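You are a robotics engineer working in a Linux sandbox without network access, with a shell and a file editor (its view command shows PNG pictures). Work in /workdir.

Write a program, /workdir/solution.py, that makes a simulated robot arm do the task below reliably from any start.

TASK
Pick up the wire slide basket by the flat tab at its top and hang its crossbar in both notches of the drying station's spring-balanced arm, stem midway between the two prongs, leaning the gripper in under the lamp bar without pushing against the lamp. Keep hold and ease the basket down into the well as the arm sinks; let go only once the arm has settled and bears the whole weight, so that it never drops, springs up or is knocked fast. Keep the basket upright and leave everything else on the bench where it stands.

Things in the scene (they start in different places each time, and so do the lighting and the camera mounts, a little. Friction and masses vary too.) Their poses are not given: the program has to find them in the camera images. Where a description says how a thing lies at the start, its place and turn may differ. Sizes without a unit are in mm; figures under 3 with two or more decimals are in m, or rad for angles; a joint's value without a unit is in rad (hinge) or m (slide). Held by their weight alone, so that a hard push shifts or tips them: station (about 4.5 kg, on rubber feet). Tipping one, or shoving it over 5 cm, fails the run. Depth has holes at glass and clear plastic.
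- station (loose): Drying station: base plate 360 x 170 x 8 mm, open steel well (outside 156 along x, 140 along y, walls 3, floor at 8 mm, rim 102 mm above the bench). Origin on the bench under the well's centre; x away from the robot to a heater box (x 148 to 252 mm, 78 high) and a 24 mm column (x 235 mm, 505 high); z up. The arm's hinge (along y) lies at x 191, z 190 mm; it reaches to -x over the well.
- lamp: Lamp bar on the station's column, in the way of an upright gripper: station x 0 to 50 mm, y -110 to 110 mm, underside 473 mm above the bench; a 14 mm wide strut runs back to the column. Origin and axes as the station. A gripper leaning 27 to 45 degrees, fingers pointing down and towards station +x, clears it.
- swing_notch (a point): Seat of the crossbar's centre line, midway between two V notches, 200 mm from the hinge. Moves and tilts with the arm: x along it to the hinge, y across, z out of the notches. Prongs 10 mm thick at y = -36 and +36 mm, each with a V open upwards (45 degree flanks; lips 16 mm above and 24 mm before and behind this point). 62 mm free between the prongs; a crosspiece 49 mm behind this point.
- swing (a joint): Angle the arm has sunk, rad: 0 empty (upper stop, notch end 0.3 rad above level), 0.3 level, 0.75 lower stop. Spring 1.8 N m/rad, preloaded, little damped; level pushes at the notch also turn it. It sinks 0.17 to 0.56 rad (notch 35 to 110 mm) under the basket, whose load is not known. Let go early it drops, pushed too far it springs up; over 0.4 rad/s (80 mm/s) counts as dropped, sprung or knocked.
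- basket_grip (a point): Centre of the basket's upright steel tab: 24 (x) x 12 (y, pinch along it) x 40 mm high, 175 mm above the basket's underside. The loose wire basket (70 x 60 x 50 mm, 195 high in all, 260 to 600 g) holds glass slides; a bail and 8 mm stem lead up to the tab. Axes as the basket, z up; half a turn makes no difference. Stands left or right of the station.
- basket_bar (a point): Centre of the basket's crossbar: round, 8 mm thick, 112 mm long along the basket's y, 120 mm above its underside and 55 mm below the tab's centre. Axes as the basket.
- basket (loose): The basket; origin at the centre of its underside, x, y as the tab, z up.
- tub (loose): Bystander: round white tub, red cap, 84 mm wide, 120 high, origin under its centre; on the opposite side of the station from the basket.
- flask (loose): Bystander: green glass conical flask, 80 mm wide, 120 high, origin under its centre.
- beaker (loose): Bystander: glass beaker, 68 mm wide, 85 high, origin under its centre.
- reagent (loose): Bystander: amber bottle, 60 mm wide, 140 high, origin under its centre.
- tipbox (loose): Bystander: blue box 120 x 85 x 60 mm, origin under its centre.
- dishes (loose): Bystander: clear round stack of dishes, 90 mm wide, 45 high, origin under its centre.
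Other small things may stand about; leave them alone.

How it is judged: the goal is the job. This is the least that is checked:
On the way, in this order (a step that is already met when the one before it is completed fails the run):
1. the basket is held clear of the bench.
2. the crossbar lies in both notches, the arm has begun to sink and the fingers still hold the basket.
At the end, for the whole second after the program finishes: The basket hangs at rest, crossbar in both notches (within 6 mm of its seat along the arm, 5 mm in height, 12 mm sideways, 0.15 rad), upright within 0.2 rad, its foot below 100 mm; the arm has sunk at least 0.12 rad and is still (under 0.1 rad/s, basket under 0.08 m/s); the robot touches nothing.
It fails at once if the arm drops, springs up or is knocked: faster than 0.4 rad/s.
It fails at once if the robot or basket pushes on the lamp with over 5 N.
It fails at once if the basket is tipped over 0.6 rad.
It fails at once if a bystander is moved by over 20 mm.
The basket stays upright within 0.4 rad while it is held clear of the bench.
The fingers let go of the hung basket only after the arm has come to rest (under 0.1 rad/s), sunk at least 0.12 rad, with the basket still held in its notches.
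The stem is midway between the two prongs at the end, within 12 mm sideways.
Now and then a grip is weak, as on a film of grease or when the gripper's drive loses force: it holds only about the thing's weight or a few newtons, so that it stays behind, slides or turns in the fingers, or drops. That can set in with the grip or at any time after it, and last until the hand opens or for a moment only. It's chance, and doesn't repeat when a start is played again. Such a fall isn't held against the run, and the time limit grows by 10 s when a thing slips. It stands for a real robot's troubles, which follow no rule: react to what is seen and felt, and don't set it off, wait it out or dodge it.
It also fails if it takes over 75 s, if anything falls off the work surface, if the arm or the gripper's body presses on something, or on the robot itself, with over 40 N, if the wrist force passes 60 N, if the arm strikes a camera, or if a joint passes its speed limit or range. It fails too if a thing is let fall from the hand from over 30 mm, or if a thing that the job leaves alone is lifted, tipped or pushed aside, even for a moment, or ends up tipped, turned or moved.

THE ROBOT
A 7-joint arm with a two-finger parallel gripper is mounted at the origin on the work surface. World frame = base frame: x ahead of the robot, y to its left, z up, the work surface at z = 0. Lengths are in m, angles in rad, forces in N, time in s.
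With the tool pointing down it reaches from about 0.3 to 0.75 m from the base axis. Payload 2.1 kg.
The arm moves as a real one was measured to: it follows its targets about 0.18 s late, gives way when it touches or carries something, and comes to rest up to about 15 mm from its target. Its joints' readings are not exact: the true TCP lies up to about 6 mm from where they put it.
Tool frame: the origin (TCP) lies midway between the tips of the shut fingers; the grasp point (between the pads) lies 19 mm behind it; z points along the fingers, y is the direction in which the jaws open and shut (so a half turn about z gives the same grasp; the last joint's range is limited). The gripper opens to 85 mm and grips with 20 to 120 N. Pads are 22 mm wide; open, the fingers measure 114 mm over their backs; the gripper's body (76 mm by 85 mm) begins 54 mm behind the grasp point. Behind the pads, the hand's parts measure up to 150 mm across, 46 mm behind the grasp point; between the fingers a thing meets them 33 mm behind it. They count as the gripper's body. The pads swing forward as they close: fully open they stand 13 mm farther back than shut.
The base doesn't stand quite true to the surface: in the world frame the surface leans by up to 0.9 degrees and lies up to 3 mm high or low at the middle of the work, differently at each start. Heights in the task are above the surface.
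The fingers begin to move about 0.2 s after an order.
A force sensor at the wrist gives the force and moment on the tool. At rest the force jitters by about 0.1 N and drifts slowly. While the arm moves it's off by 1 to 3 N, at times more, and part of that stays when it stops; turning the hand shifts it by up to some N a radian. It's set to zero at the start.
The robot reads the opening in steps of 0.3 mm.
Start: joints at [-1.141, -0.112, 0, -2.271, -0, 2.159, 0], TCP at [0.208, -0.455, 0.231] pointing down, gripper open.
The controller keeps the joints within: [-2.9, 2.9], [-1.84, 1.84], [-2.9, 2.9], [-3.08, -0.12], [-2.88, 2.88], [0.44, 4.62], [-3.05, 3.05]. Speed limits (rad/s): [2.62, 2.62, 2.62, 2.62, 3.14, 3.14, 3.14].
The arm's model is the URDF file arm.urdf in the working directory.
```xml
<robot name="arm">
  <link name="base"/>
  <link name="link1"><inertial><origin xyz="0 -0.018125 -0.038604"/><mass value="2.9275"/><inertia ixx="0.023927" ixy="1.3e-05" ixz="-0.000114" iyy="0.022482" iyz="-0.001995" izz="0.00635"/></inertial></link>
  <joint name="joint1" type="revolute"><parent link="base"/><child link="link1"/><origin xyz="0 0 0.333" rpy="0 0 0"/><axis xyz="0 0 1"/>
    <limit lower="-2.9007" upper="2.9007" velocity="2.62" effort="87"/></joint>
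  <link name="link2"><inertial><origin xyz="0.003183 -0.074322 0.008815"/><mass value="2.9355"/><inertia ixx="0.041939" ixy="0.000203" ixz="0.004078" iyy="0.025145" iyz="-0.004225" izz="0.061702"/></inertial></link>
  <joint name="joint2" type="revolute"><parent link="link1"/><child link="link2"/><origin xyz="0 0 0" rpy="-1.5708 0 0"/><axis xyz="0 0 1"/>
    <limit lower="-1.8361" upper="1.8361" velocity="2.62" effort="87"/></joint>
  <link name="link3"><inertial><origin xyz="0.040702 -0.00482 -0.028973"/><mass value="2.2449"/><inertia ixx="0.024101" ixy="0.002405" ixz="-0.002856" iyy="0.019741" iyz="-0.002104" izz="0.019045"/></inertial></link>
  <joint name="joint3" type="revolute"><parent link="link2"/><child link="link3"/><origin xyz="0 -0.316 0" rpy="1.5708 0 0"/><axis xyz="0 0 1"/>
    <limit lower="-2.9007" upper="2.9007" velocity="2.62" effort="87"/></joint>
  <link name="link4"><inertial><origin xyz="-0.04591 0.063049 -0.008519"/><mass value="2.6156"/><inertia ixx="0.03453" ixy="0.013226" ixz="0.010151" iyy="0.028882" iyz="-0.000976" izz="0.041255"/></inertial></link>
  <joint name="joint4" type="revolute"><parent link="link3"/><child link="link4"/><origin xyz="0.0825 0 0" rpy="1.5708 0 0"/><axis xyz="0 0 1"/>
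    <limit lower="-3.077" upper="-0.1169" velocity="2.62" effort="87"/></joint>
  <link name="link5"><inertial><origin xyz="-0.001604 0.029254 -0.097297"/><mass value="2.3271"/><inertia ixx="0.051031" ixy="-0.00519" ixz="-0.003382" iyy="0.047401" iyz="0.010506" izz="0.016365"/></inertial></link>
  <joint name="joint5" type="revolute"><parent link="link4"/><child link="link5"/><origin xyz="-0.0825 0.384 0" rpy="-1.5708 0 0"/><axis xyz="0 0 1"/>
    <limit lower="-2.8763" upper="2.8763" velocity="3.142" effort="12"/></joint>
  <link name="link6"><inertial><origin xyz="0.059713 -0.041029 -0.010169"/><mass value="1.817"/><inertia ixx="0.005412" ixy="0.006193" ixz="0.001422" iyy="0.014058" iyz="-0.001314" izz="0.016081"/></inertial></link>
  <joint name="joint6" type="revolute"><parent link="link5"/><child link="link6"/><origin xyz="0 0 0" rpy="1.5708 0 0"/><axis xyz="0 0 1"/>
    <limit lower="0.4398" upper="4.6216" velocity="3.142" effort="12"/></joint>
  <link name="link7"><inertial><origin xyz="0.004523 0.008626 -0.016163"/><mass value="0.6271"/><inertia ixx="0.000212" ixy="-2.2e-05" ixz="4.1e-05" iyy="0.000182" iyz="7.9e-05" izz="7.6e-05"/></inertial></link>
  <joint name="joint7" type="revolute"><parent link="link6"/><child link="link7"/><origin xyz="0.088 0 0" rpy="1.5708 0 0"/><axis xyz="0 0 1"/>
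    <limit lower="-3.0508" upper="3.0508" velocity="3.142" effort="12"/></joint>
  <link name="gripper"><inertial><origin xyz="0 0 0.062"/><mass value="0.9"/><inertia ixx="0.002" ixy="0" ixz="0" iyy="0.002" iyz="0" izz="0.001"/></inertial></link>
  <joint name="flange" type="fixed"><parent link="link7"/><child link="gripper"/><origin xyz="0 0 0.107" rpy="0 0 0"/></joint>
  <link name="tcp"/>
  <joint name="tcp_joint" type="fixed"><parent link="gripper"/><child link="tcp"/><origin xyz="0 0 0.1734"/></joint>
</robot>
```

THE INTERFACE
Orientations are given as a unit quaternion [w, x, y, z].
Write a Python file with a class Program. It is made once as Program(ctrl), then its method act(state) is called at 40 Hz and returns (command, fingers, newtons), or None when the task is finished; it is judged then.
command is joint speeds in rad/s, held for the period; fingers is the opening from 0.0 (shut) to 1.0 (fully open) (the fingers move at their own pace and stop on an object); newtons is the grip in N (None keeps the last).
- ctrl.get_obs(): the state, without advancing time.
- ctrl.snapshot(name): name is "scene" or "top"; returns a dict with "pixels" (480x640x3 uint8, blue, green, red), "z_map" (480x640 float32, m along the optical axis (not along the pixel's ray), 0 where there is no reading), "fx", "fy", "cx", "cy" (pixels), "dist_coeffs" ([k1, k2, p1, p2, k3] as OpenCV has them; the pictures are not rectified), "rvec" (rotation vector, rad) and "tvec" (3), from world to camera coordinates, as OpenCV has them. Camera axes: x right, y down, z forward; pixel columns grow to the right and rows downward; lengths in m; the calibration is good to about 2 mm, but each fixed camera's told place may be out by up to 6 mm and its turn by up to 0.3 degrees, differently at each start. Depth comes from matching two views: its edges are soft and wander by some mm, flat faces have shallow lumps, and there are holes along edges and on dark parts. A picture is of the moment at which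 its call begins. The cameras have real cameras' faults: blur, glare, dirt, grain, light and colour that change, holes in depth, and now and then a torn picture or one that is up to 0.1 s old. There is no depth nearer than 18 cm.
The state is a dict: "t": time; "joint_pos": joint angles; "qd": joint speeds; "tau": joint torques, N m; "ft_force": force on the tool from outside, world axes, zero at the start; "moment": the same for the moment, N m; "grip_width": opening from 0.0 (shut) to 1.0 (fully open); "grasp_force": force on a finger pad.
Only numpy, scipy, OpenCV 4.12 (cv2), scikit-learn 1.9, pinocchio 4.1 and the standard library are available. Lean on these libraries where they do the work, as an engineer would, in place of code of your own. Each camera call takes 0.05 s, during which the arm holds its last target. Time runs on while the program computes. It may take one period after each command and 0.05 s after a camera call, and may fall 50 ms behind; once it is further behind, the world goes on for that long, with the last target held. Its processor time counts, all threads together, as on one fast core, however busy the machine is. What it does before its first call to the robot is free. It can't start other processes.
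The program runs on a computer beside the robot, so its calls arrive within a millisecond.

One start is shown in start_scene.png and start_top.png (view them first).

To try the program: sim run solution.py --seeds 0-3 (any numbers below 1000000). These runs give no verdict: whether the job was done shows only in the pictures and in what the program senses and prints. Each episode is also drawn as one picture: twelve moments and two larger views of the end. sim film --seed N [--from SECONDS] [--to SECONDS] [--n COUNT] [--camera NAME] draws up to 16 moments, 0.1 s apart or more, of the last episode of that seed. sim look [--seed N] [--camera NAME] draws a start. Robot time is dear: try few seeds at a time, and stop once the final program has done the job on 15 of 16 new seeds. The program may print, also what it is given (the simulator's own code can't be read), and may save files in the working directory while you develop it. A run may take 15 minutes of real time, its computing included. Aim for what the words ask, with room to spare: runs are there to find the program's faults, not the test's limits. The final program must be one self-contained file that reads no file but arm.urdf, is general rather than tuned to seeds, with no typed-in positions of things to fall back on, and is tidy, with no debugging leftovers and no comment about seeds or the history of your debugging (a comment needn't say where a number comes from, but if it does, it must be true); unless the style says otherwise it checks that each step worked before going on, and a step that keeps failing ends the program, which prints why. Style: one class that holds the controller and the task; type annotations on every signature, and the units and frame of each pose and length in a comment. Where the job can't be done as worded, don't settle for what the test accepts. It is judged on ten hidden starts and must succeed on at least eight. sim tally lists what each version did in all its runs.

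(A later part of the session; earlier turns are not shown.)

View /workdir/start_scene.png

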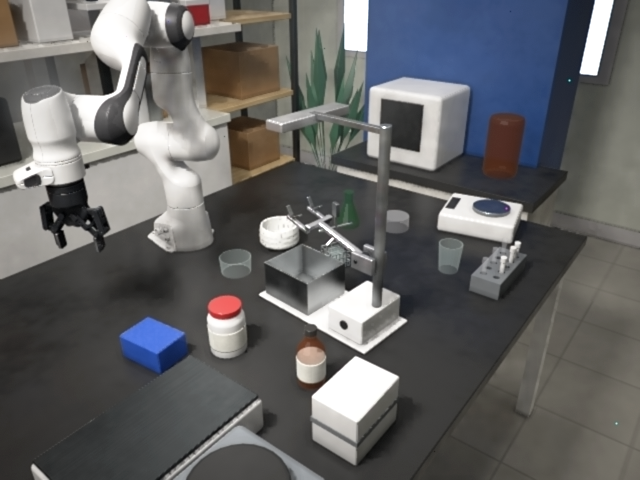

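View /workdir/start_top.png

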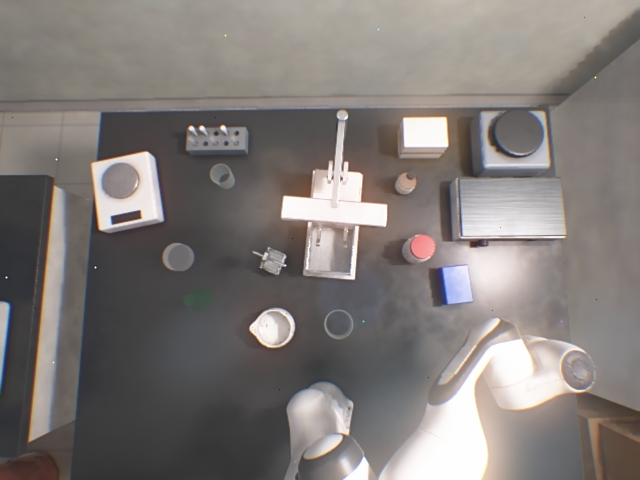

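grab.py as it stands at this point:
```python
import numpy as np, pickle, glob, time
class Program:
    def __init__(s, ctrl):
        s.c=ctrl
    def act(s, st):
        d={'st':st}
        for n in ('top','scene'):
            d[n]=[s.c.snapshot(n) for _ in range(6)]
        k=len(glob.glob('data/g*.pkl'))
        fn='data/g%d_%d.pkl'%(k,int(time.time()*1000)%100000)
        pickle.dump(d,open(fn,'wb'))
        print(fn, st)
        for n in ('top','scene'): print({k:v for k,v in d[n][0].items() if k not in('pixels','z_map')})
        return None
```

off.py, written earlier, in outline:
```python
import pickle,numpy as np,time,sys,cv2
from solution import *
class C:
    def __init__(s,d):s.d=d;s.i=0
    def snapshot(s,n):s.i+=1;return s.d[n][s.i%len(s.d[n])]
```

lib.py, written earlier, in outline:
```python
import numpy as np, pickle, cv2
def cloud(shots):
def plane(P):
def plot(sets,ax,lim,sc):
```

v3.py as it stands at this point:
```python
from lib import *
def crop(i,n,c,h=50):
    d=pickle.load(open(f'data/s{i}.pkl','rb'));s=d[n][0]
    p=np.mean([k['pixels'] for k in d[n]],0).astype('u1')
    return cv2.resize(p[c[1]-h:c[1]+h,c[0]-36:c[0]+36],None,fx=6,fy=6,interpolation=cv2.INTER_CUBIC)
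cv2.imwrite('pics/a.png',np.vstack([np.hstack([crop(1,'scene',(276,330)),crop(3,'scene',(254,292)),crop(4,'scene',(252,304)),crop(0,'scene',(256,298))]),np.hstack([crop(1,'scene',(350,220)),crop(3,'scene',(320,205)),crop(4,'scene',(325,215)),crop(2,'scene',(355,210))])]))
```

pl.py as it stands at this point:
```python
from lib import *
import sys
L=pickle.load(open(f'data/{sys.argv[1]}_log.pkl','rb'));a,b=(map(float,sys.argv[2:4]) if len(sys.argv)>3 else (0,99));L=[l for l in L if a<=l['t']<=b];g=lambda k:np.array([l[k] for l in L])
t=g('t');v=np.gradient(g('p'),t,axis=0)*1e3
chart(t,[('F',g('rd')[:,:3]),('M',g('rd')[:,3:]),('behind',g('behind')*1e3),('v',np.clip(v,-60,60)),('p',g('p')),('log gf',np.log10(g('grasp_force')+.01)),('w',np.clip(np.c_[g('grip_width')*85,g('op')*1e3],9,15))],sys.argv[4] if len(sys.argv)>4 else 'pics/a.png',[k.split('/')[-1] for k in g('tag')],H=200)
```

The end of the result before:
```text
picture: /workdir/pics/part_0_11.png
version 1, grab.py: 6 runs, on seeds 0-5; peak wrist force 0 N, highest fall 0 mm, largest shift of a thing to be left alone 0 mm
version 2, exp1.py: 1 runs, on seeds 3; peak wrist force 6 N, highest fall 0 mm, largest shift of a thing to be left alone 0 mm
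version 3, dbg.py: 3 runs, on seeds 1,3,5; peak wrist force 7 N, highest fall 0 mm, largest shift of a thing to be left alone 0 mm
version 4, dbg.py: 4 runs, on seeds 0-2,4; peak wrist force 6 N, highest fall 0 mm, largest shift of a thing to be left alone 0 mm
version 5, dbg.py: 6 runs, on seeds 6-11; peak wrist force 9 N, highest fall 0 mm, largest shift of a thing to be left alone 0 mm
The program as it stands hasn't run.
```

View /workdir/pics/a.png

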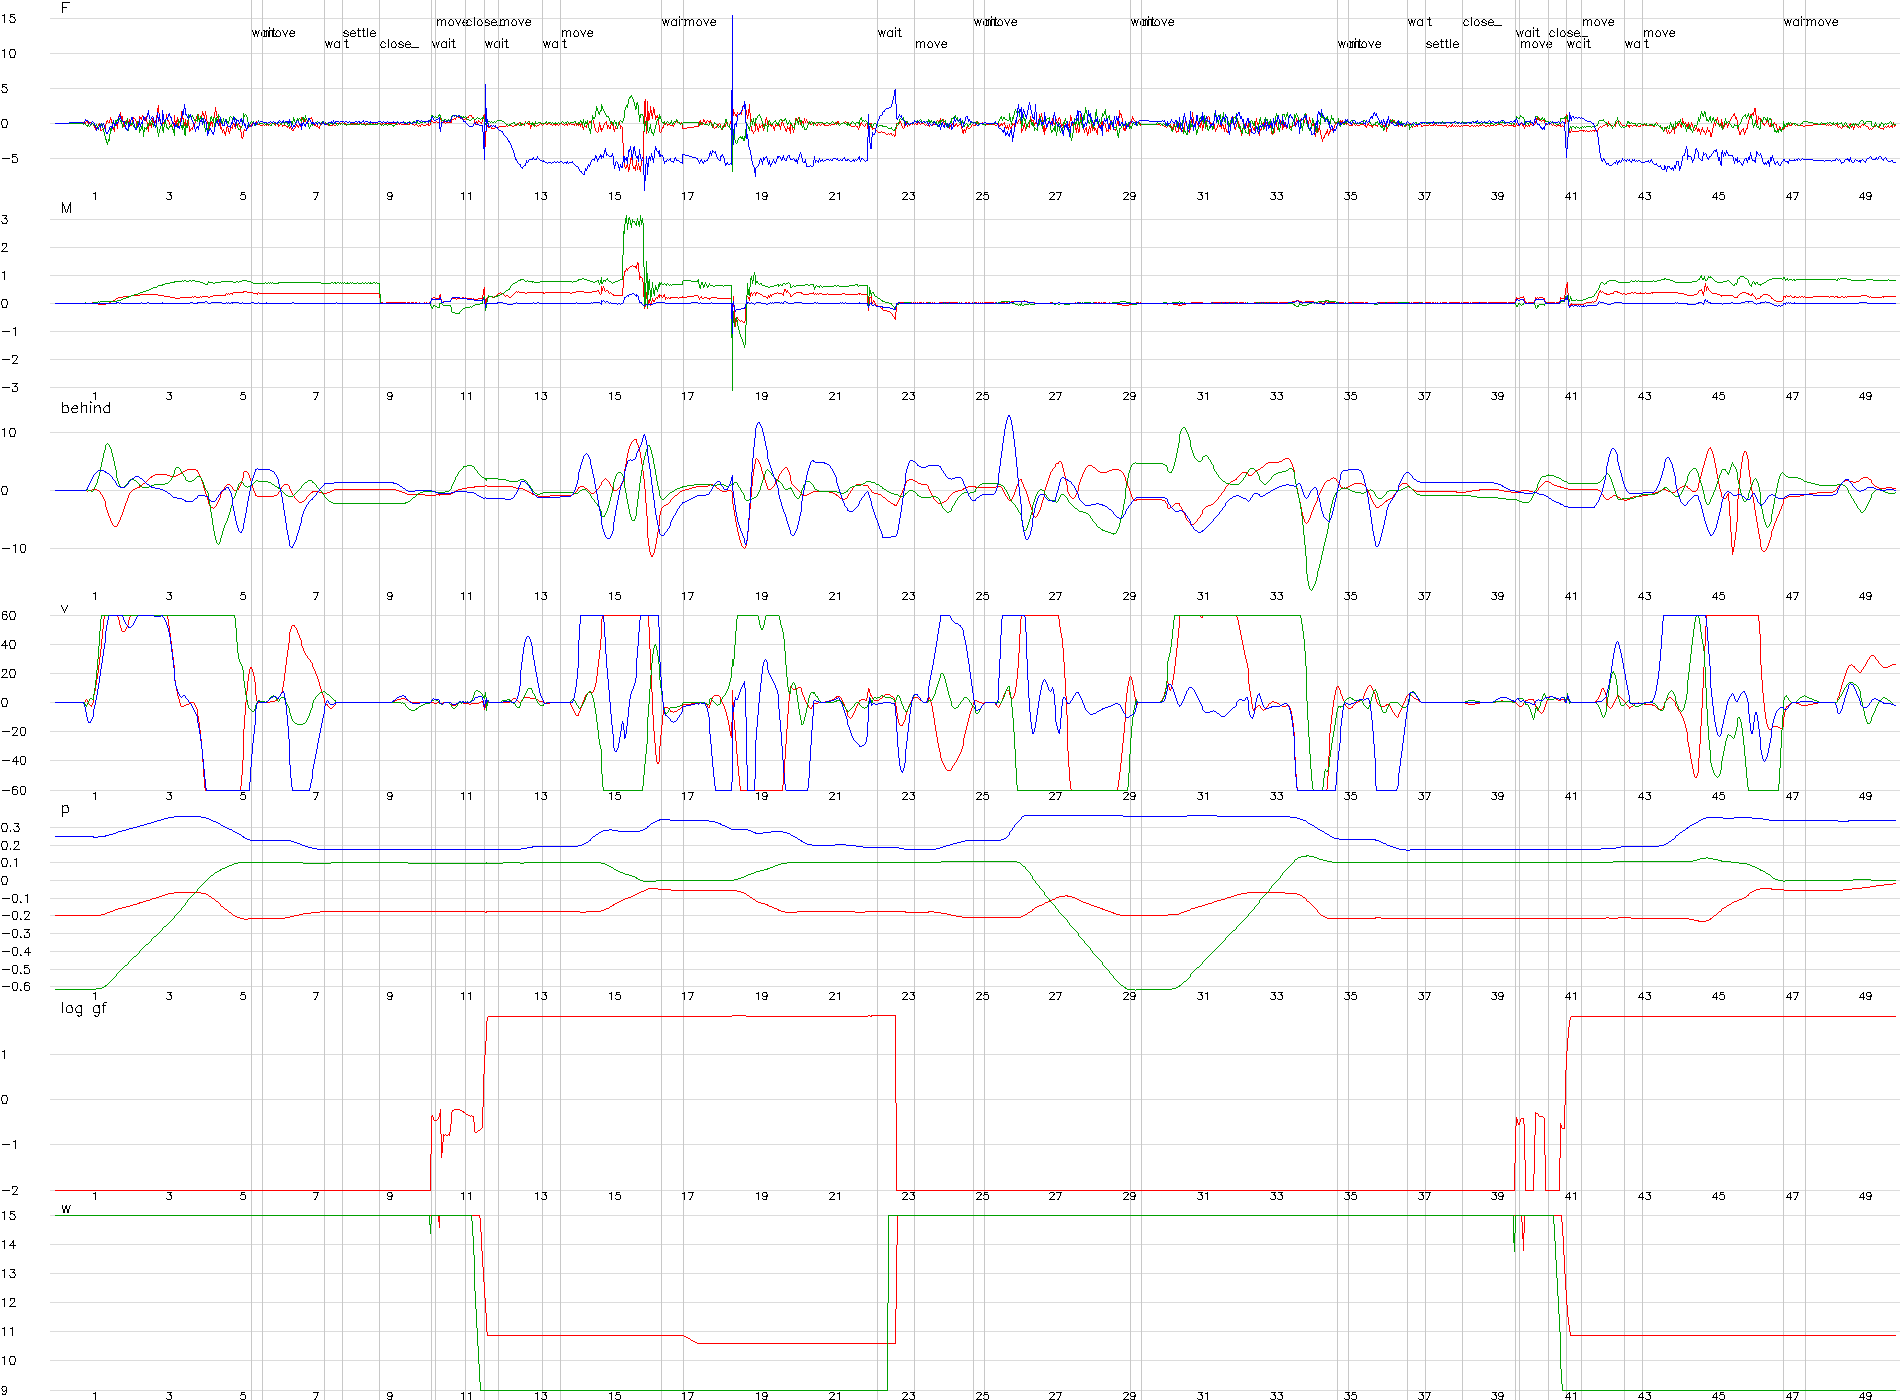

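```bash
cd /workdir; (cat solution.py; cat <<'E'

import pickle as _pk
np.set_printoptions(precision=3,suppress=True,linewidth=170)
_B=Program
class Program(_B):
    def run(s):
        v=s.find_station();b=s.find_basket(v);w=s.station.act(b[:3]);y=pin.rpy.matrixToRpy(s.station.rotation)[2]
        print('LAY',np.r_[s.station.translation[:2],y],b[[0,1,3]],np.r_[w[:2],b[3]+y],'%.2f'%s.seen_share(s.around(v,b[:3],.12,.085),b,('tab','bar')))
        return
        yield
E
) > survey.py; sim run survey.py --seeds 12-35 | grep -E "LAY|Stopped|rror|seed.*stopped"
python - <<'E'
import pickle,numpy as np
np.set_printoptions(precision=2,suppress=True,linewidth=200)
L=pickle.load(open('data/r54313_log.pkl','rb'))
for l in L[::3]:
    if 9.9<l['t']<11.7 or 39.4<l['t']<41.1: print('%.2f'%l['t'],l['p']*1e3,l['pose'][:3]*1e3,'%.1f %.1f %.2f'%(l['op']*1e3,l['grip_width']*85,l['grasp_force']),np.cross(l['rd'][3:]@l['Rs'],l['R'][:,2])/.255)
E
```

```text
    LAY [ 0.489  0.142 -0.163] [ 0.173 -0.385 -0.247] [ 0.595 -0.266 -0.411] 1.00
    LAY [ 0.585  0.034 -0.121] [ 0.128 -0.222 -0.189] [ 0.686 -0.201 -0.31 ] 1.00
    LAY [ 0.522 -0.098  0.185] [ 0.182  0.41  -0.194] [ 0.624  0.339 -0.009] 0.75
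    LAY [ 0.494  0.083 -0.229] [0.01  0.156 0.328] [0.538 0.232 0.1  ] 0.91
    LAY [ 0.478  0.036 -0.079] [ 0.155 -0.25   0.421] [ 0.613 -0.225  0.342] 1.00
    LAY [ 0.482 -0.097 -0.061] [0.041 0.364 0.199] [0.545 0.262 0.138] 0.98
    LAY [ 0.462 -0.035 -0.208] [-0.038  0.374  0.187] [ 0.5    0.338 -0.021] 0.82
    LAY [ 0.479 -0.032 -0.217] [ 0.059  0.332 -0.054] [ 0.608  0.278 -0.27 ] 0.95
    LAY [0.551 0.022 0.015] [0.044 0.158 0.275] [0.591 0.182 0.29 ] 0.93
    LAY [ 0.544  0.052 -0.206] [ 0.001  0.21  -0.495] [ 0.59   0.258 -0.701] 0.98
    LAY [ 0.503 -0.123  0.073] [0.093 0.313 0.261] [0.573 0.197 0.334] 0.93
    LAY [ 0.499  0.01  -0.195] [ 0.091 -0.232 -0.191] [ 0.543 -0.234 -0.386] 1.00
    LAY [0.524 0.074 0.008] [-0.056 -0.244 -0.452] [ 0.469 -0.172 -0.443] 1.00
    LAY [ 0.496  0.    -0.062] [ 0.09  -0.269  0.332] [ 0.571 -0.273  0.27 ] 1.00
    LAY [0.471 0.03  0.105] [ 0.103  0.188 -0.664] [ 0.554  0.229 -0.559] 0.73
    LAY [ 0.551  0.04  -0.088] [-0.049 -0.276 -0.443] [ 0.477 -0.231 -0.532] 1.00
    LAY [ 0.496  0.113 -0.234] [ 0.19  -0.418  0.788] [ 0.583 -0.338  0.553] 1.00
    LAY [ 0.511  0.005 -0.115] [-0.048 -0.199  0.386] [ 0.441 -0.185  0.271] 1.00
    LAY [0.481 0.098 0.047] [0.015 0.281 0.047] [0.482 0.38  0.095] 0.95
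    LAY [ 0.508  0.044 -0.014] [ 0.105 -0.395 -0.361] [ 0.605 -0.353 -0.376] 1.00
    Stopped: no upright basket is seen
    LAY [ 0.504  0.126 -0.125] [ 0.059 -0.348  0.411] [ 0.52  -0.226  0.285] 1.00
    Stopped: no upright basket is seen
    LAY [ 0.535 -0.092  0.225] [-0.065  0.246 -0.152] [0.417 0.133 0.073] 0.78
9.96 [-176.74   97.36  174.95] [-177.45   97.08  175.  ] 20.6 26.5 0.00 [0.02 0.02 0.01]
10.03 [-176.73   97.24  174.96] [-177.45   97.08  175.  ] 18.7 24.6 0.00 [0.01 0.03 0.  ]
10.11 [-176.71   97.18  174.98] [-177.45   97.08  175.  ] 16.9 22.5 0.00 [0.01 0.01 0.  ]
10.18 [-176.7    97.15  175.  ] [-177.45   97.08  175.  ] 15.0 20.7 0.00 [0.02 0.05 0.01]
10.26 [-176.71   97.17  175.05] [-177.45   97.08  175.  ] 19.6 18.8 0.43 [0.53 0.95 0.24]
10.33 [-176.74   97.3   175.23] [-177.45   97.08  175.  ] 19.6 16.9 0.34 [0.29 0.95 0.07]
10.41 [-176.76   97.4   175.4 ] [-177.45   97.09  175.  ] 19.6 15.1 0.37 [0.45 0.99 0.17]
10.48 [-176.79   97.39  175.44] [-177.43   97.18  175.  ] 19.6 19.1 0.60 [-0.06  1.4  -0.23]
10.56 [-176.83   97.31  175.38] [-177.37   97.49  175.  ] 19.6 19.6 0.16 [0.26 0.29 0.14]
10.63 [-176.83   97.31  175.37] [-177.26   98.06  175.  ] 19.6 19.6 0.15 [0.21 0.32 0.1 ]
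10.71 [-176.83   97.31  175.37] [-177.11   98.81  175.  ] 19.6 19.6 0.15 [0.2  0.34 0.1 ]
10.78 [-176.85   97.2   175.34] [-176.96   99.58  175.  ] 19.6 19.6 0.49 [0.76 1.01 0.39]
10.86 [-176.99   96.92  175.25] [-176.84  100.22  175.  ] 19.6 19.6 0.59 [1.01 1.15 0.54]
10.93 [-177.13   96.71  175.16] [-176.76  100.62  175.  ] 19.6 19.6 0.60 [1.11 1.18 0.61]
11.01 [-177.15   96.66  175.17] [-176.73  100.78  175.  ] 19.6 19.6 0.57 [0.86 1.14 0.44]
11.08 [-177.14   96.63  175.19] [-176.72  100.81  175.  ] 19.6 19.6 0.53 [0.55 1.13 0.22]
11.16 [-177.18   96.63  175.21] [-176.72  100.81  175.  ] 19.0 19.6 0.49 [0.46 1.05 0.17]
11.23 [-177.25   96.64  175.24] [-176.72  100.81  175.  ] 17.1 19.6 0.44 [0.4  0.95 0.14]
11.31 [-177.32   96.66  175.26] [-176.72  100.81  175.  ] 15.2 19.6 0.43 [0.38 0.93 0.13]
11.38 [-177.39   96.9   175.37] [-176.72  100.81  175.  ] 13.3 19.1 0.24 [0.18 0.73 0.02]
11.46 [-177.46   97.46  175.6 ] [-176.72  100.81  175.  ] 11.5 17.2 0.18 [ 0.09  0.68 -0.03]
11.53 [-177.5    98.06  175.88] [-176.72  100.81  175.  ] 9.6 15.4 0.20 [ 0.06  0.72 -0.06]
11.61 [-177.48   98.55  176.17] [-176.72  100.81  175.  ] 7.7 13.5 0.23 [ 0.02  0.77 -0.1 ]
11.68 [-177.7    98.82  176.08] [-176.72  100.81  175.  ] 0.0 11.9 13.25 [ 0.95 -0.88  0.79]
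39.43 [-213.17  103.64  174.64] [-213.32  102.27  175.  ] 19.4 25.2 0.00 [0.   0.02 0.  ]
39.51 [-213.11  103.69  174.84] [-213.32  102.27  175.  ] 17.5 23.3 0.00 [-0.02  0.04 -0.02]
39.58 [-213.07  103.73  174.98] [-213.32  102.27  175.  ] 15.6 21.4 0.00 [ 0.01  0.05 -0.  ]
39.66 [-213.05  103.74  175.06] [-213.32  102.27  175.  ] 13.7 19.6 0.00 [0.01 0.01 0.01]
39.73 [-213.09  103.84  175.16] [-213.32  102.27  175.  ] 18.8 17.7 0.34 [0.28 0.83 0.1 ]
39.81 [-213.25  104.06  175.31] [-213.32  102.27  175.  ] 18.8 15.9 0.33 [ 0.02  0.92 -0.09]
39.88 [-213.42  104.25  175.39] [-213.32  102.29  175.  ] 18.8 13.8 0.37 [-0.01  1.03 -0.12]
39.96 [-213.4   104.25  175.43] [-213.29  102.44  175.  ] 18.8 18.8 0.00 [ 0.01  0.11 -0.01]
40.03 [-213.28  104.14  175.45] [-213.23  102.81  175.  ] 18.8 18.8 0.00 [-0.02  0.06 -0.02]
40.11 [-213.14  103.8   175.43] [-213.12  103.39  175.  ] 18.8 18.8 0.00 [-0.    0.05 -0.01]
40.18 [-212.99  103.01  175.35] [-213.    104.09  175.  ] 18.8 18.8 0.04 [0.02 0.07 0.  ]
40.26 [-213.18  102.67  175.41] [-212.88  104.76  175.  ] 18.8 18.8 0.48 [0.39 1.04 0.14]
40.33 [-213.56  102.28  175.54] [-212.8   105.26  175.  ] 18.8 18.8 0.42 [ 0.1   0.91 -0.05]
40.41 [-214.09  102.28  175.63] [-212.75  105.53  175.  ] 18.8 18.8 0.42 [ 0.05  0.92 -0.09]
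40.48 [-214.47  102.71  175.82] [-212.73  105.62  175.  ] 18.8 18.8 0.00 [-0.04  0.06 -0.03]
40.56 [-214.41  102.89  176.07] [-212.73  105.62  175.  ] 18.8 18.8 0.00 [-0.02  0.03 -0.01]
40.63 [-214.15  103.05  176.35] [-212.73  105.62  175.  ] 16.9 18.8 0.00 [-0.02  0.02 -0.02]
40.71 [-213.86  103.2   176.64] [-212.73  105.62  175.  ] 15.0 18.8 0.00 [0.01 0.03 0.01]
40.78 [-213.65  103.39  176.89] [-212.73  105.62  175.  ] 13.2 18.8 0.00 [0.01 0.04 0.  ]
40.86 [-213.53  103.58  177.09] [-212.73  105.62  175.  ] 11.3 16.9 0.00 [0.   0.02 0.  ]
40.93 [-213.42  103.79  177.29] [-212.73  105.62  175.  ] 9.4 15.1 0.24 [-0.29  0.67 -0.29]
41.01 [-213.28  104.06  177.55] [-212.73  105.62  175.  ] 7.5 13.2 0.22 [-0.27  0.63 -0.27]
41.08 [-213.22  104.21  177.61] [-212.73  105.62  175.  ] 0.0 11.6 16.87 [-1.23  2.76 -1.21]
```

```bash
cd /workdir; cat > grab.py <<'E'
import numpy as np, pickle
class Program:
    def __init__(s, ctrl): s.c=ctrl
    def act(s, st):
        d={'st':st}
        for n in ('top','scene'): d[n]=[s.c.snapshot(n) for _ in range(3)]
        fn='data/g%d.pkl'%(d['top'][0]['tvec'][2]*1e6);pickle.dump(d,open(fn,'wb'));print(fn)
E
sim run grab.py --seeds 14,26,32,34,35,18 | awk '/^seed .*ran/{s=$2;sub(":","",s)} /data\/g/{print "mv",$1,"data/s" s ".pkl"}' | sh; ls data/s*
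cat > v9.py <<'E'
from off import *
O=[]
for i in (32,34,14,26):
    d=pickle.load(open(f'data/s{i}.pkl','rb'));r=[]
    for n,(x,y) in(('top',(150,140)),('scene',(290,120))):
        p=np.mean([i['pixels'] for i in d[n]],0).astype('u1')[y:y+180,x:x+220];z=d[n][0]['z_map'][y:y+180,x:x+220];lo,hi=np.percentile(z[z>0],[1,85])
        c=cv2.applyColorMap((np.clip((z-lo)/(hi-lo),0,1)*255).astype('u1'),cv2.COLORMAP_TURBO);c[z==0]=0;r+=[p,c]
    O.append(np.hstack(r))
cv2.imwrite('pics/a.png',cv2.resize(np.vstack(O),None,fx=2.2,fy=2.2))
E
python v9.py
```

View /workdir/pics/a.png

```text
data/s0.pkl
data/s1.pkl
data/s14.pkl
data/s18.pkl
data/s2.pkl
data/s26.pkl
data/s3.pkl
data/s32.pkl
data/s34.pkl
data/s35.pkl
data/s4.pkl
data/s5.pkl
```

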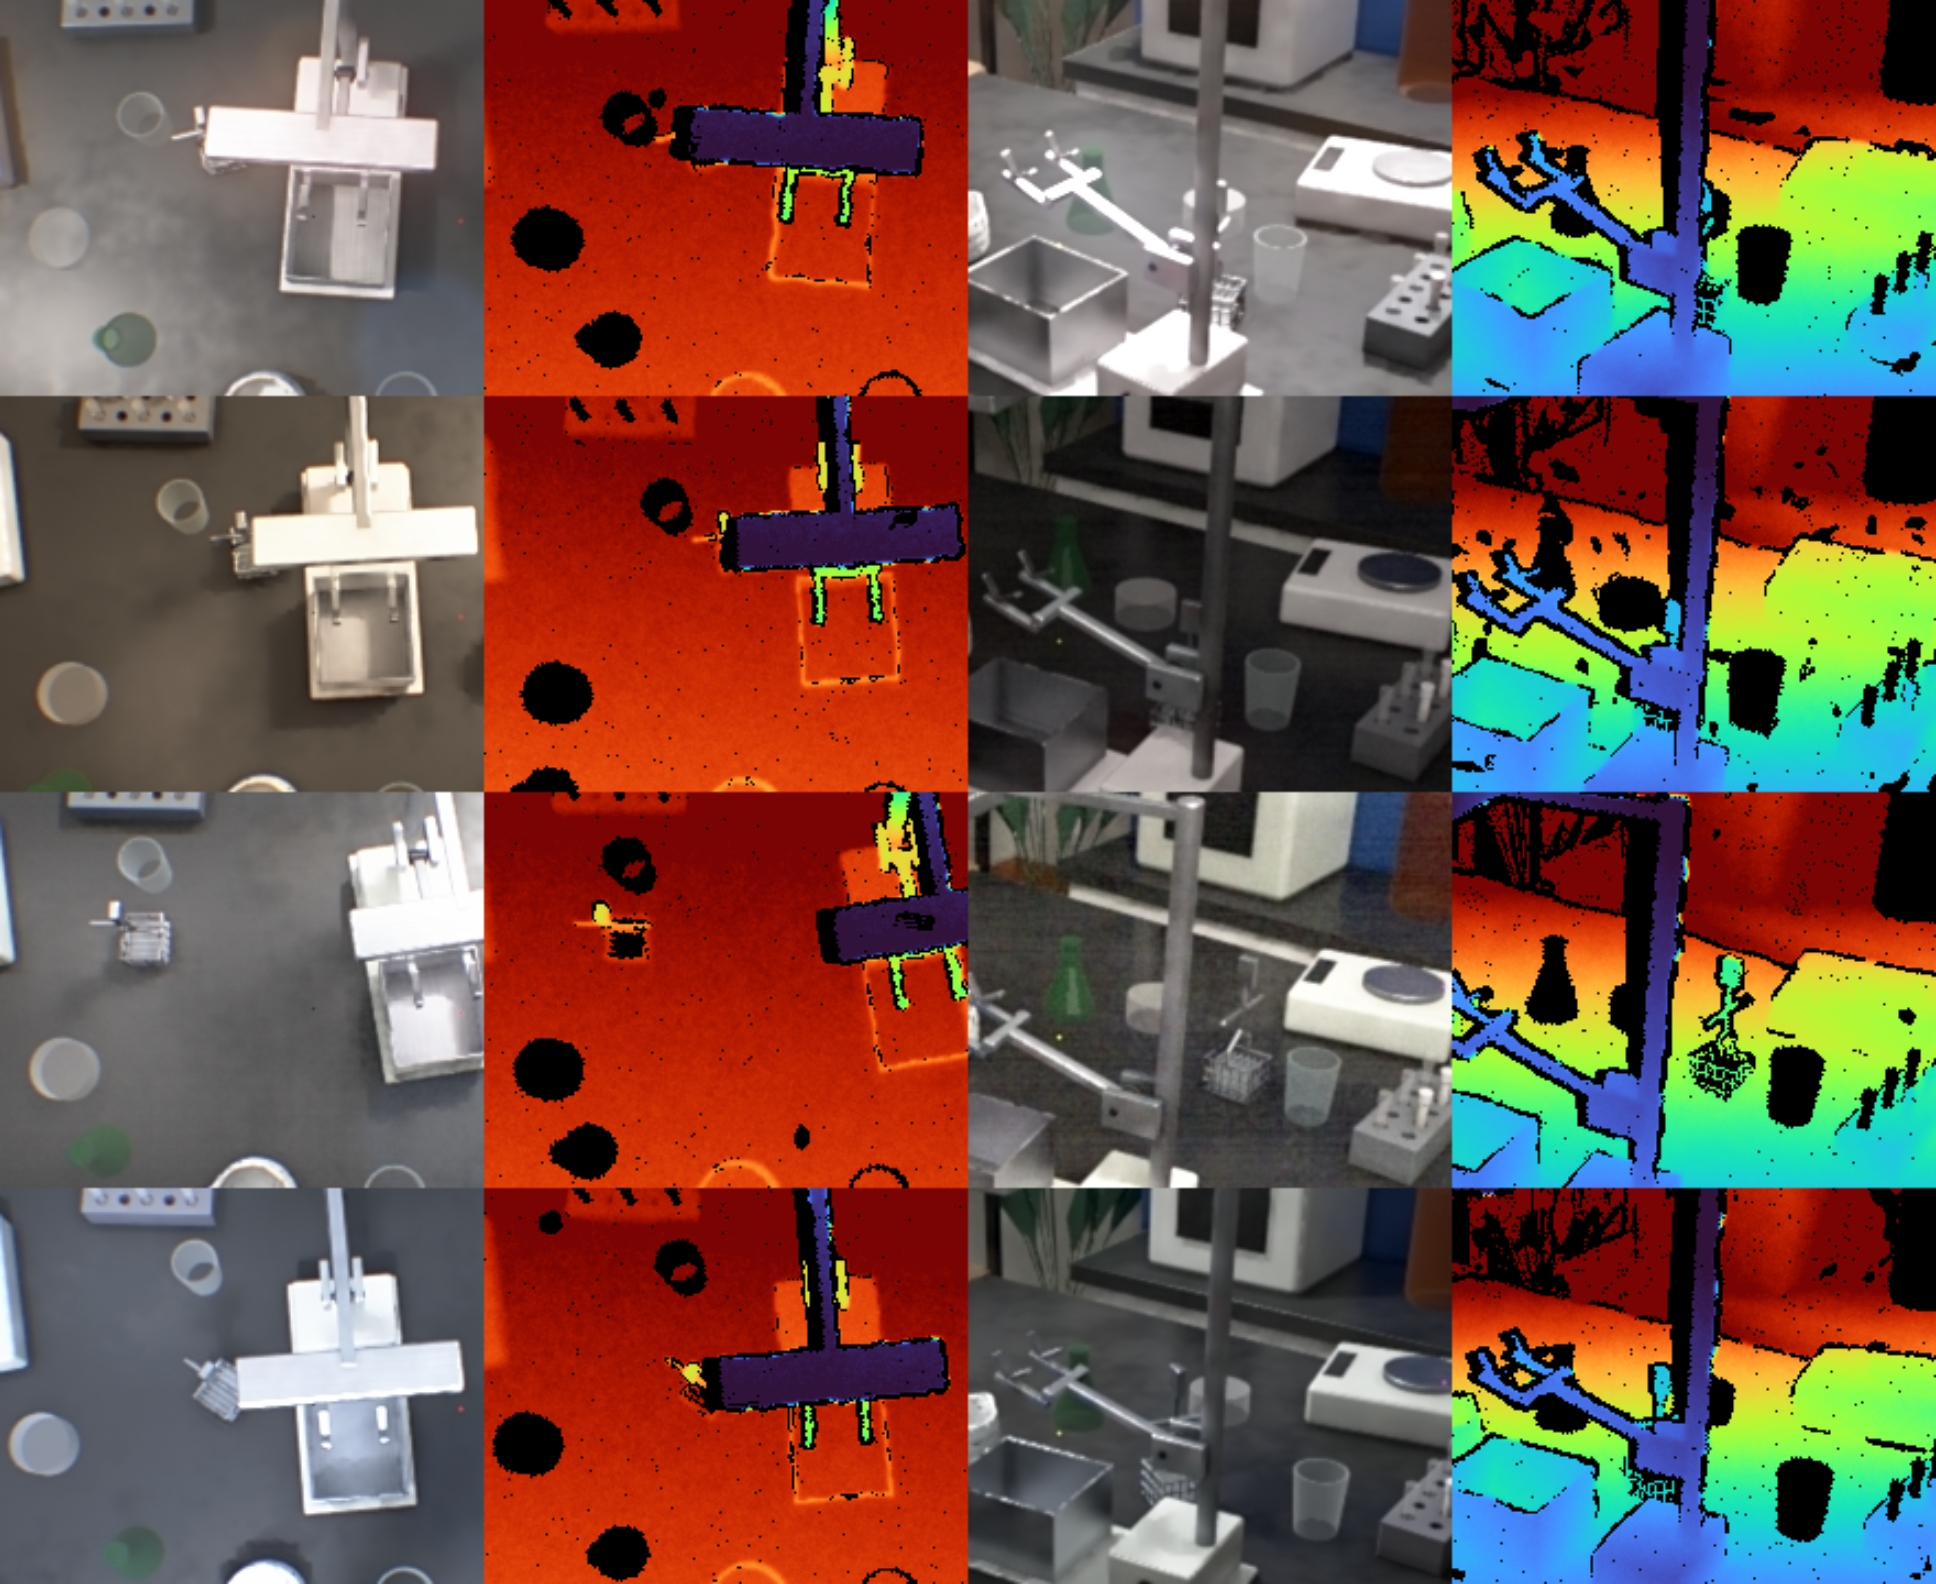

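```bash
cd /workdir; cat > v10.py <<'E'
from lib import *
import pinocchio as pin,glob
m=pin.buildModelFromUrdf('arm.urdf');d=m.createData()
SP={5:[(0,.04,0,.06),(0,.08,0,.06),(0,.085,-.06,.045),(0,.07,-.12,.045),(0,.04,-.18,.055),(0,0,-.24,.065)],6:[(0,0,0,.06),(.085,.035,0,.058),(.085,-.015,0,.056)],7:[(0,0,.075,.052),(.045,.045,.083,.036),(0,0,.14,.05),(0,0,.19,.05),(0,.045,.215,.035),(0,-.045,.215,.035)]}
out={5:[],6:[],7:[]}
for f in glob.glob('data/r*_[12].pkl')+['data/e1_open.pkl','data/e1_stage.pkl','data/s0.pkl']:
    D=pickle.load(open(f,'rb'));pin.forwardKinematics(m,d,D['st']['joint_pos'])
    for n in('top','scene'):
        P=cloud(D[n]);P=P[(P[:,2]>.25)&(P[:,2]<.9)&(np.linalg.norm(P-d.oMi[6].translation,axis=1)<.32)]
        Q={j:(P-d.oMi[j].translation)@d.oMi[j].rotation for j in SP}
        G=np.array([np.min([np.linalg.norm(Q[j]-s[:3],axis=1)-s[3] for s in SP[j]],0) for j in SP])
        for k,j in enumerate(SP): s=(G.argmin(0)==k)&(G[k]<.04);out[j].append(np.c_[Q[j][s],G[k][s]][::4])
R=[]
for j in SP:
    P=np.vstack(out[j]);print(j,np.percentile(P[:,3],[5,50,90,97]));row=[]
    for ax in((0,1),(0,2),(1,2)):
        lim=((-.15,.17),(-.15,.17) if ax[1]==1 or j==6 else (-.25,.07) if j==5 else(-.02,.3));im=plot([(P[P[:,3]<.006],(255,150,0)),(P[P[:,3]>=.006],(0,0,255))],ax,lim,1500)[:478,:478]
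        for s in SP[j]:cv2.circle(im,(int((s[ax[0]]-lim[0][0])*1500),int((lim[1][1]-s[ax[1]])*1500)),int(s[3]*1500),(0,0,0))
        row.append(im)
    R.append(np.hstack(row))
cv2.imwrite('pics/a.png',np.vstack(R))
E
python v10.py
```

View /workdir/pics/a.png

```text
5 [-0.02078262 -0.00717524  0.00460169  0.01700407]
6 [-0.01770776 -0.00906559  0.000205    0.00539634]
7 [-0.02628361 -0.00941518  0.00307231  0.01611943]
```

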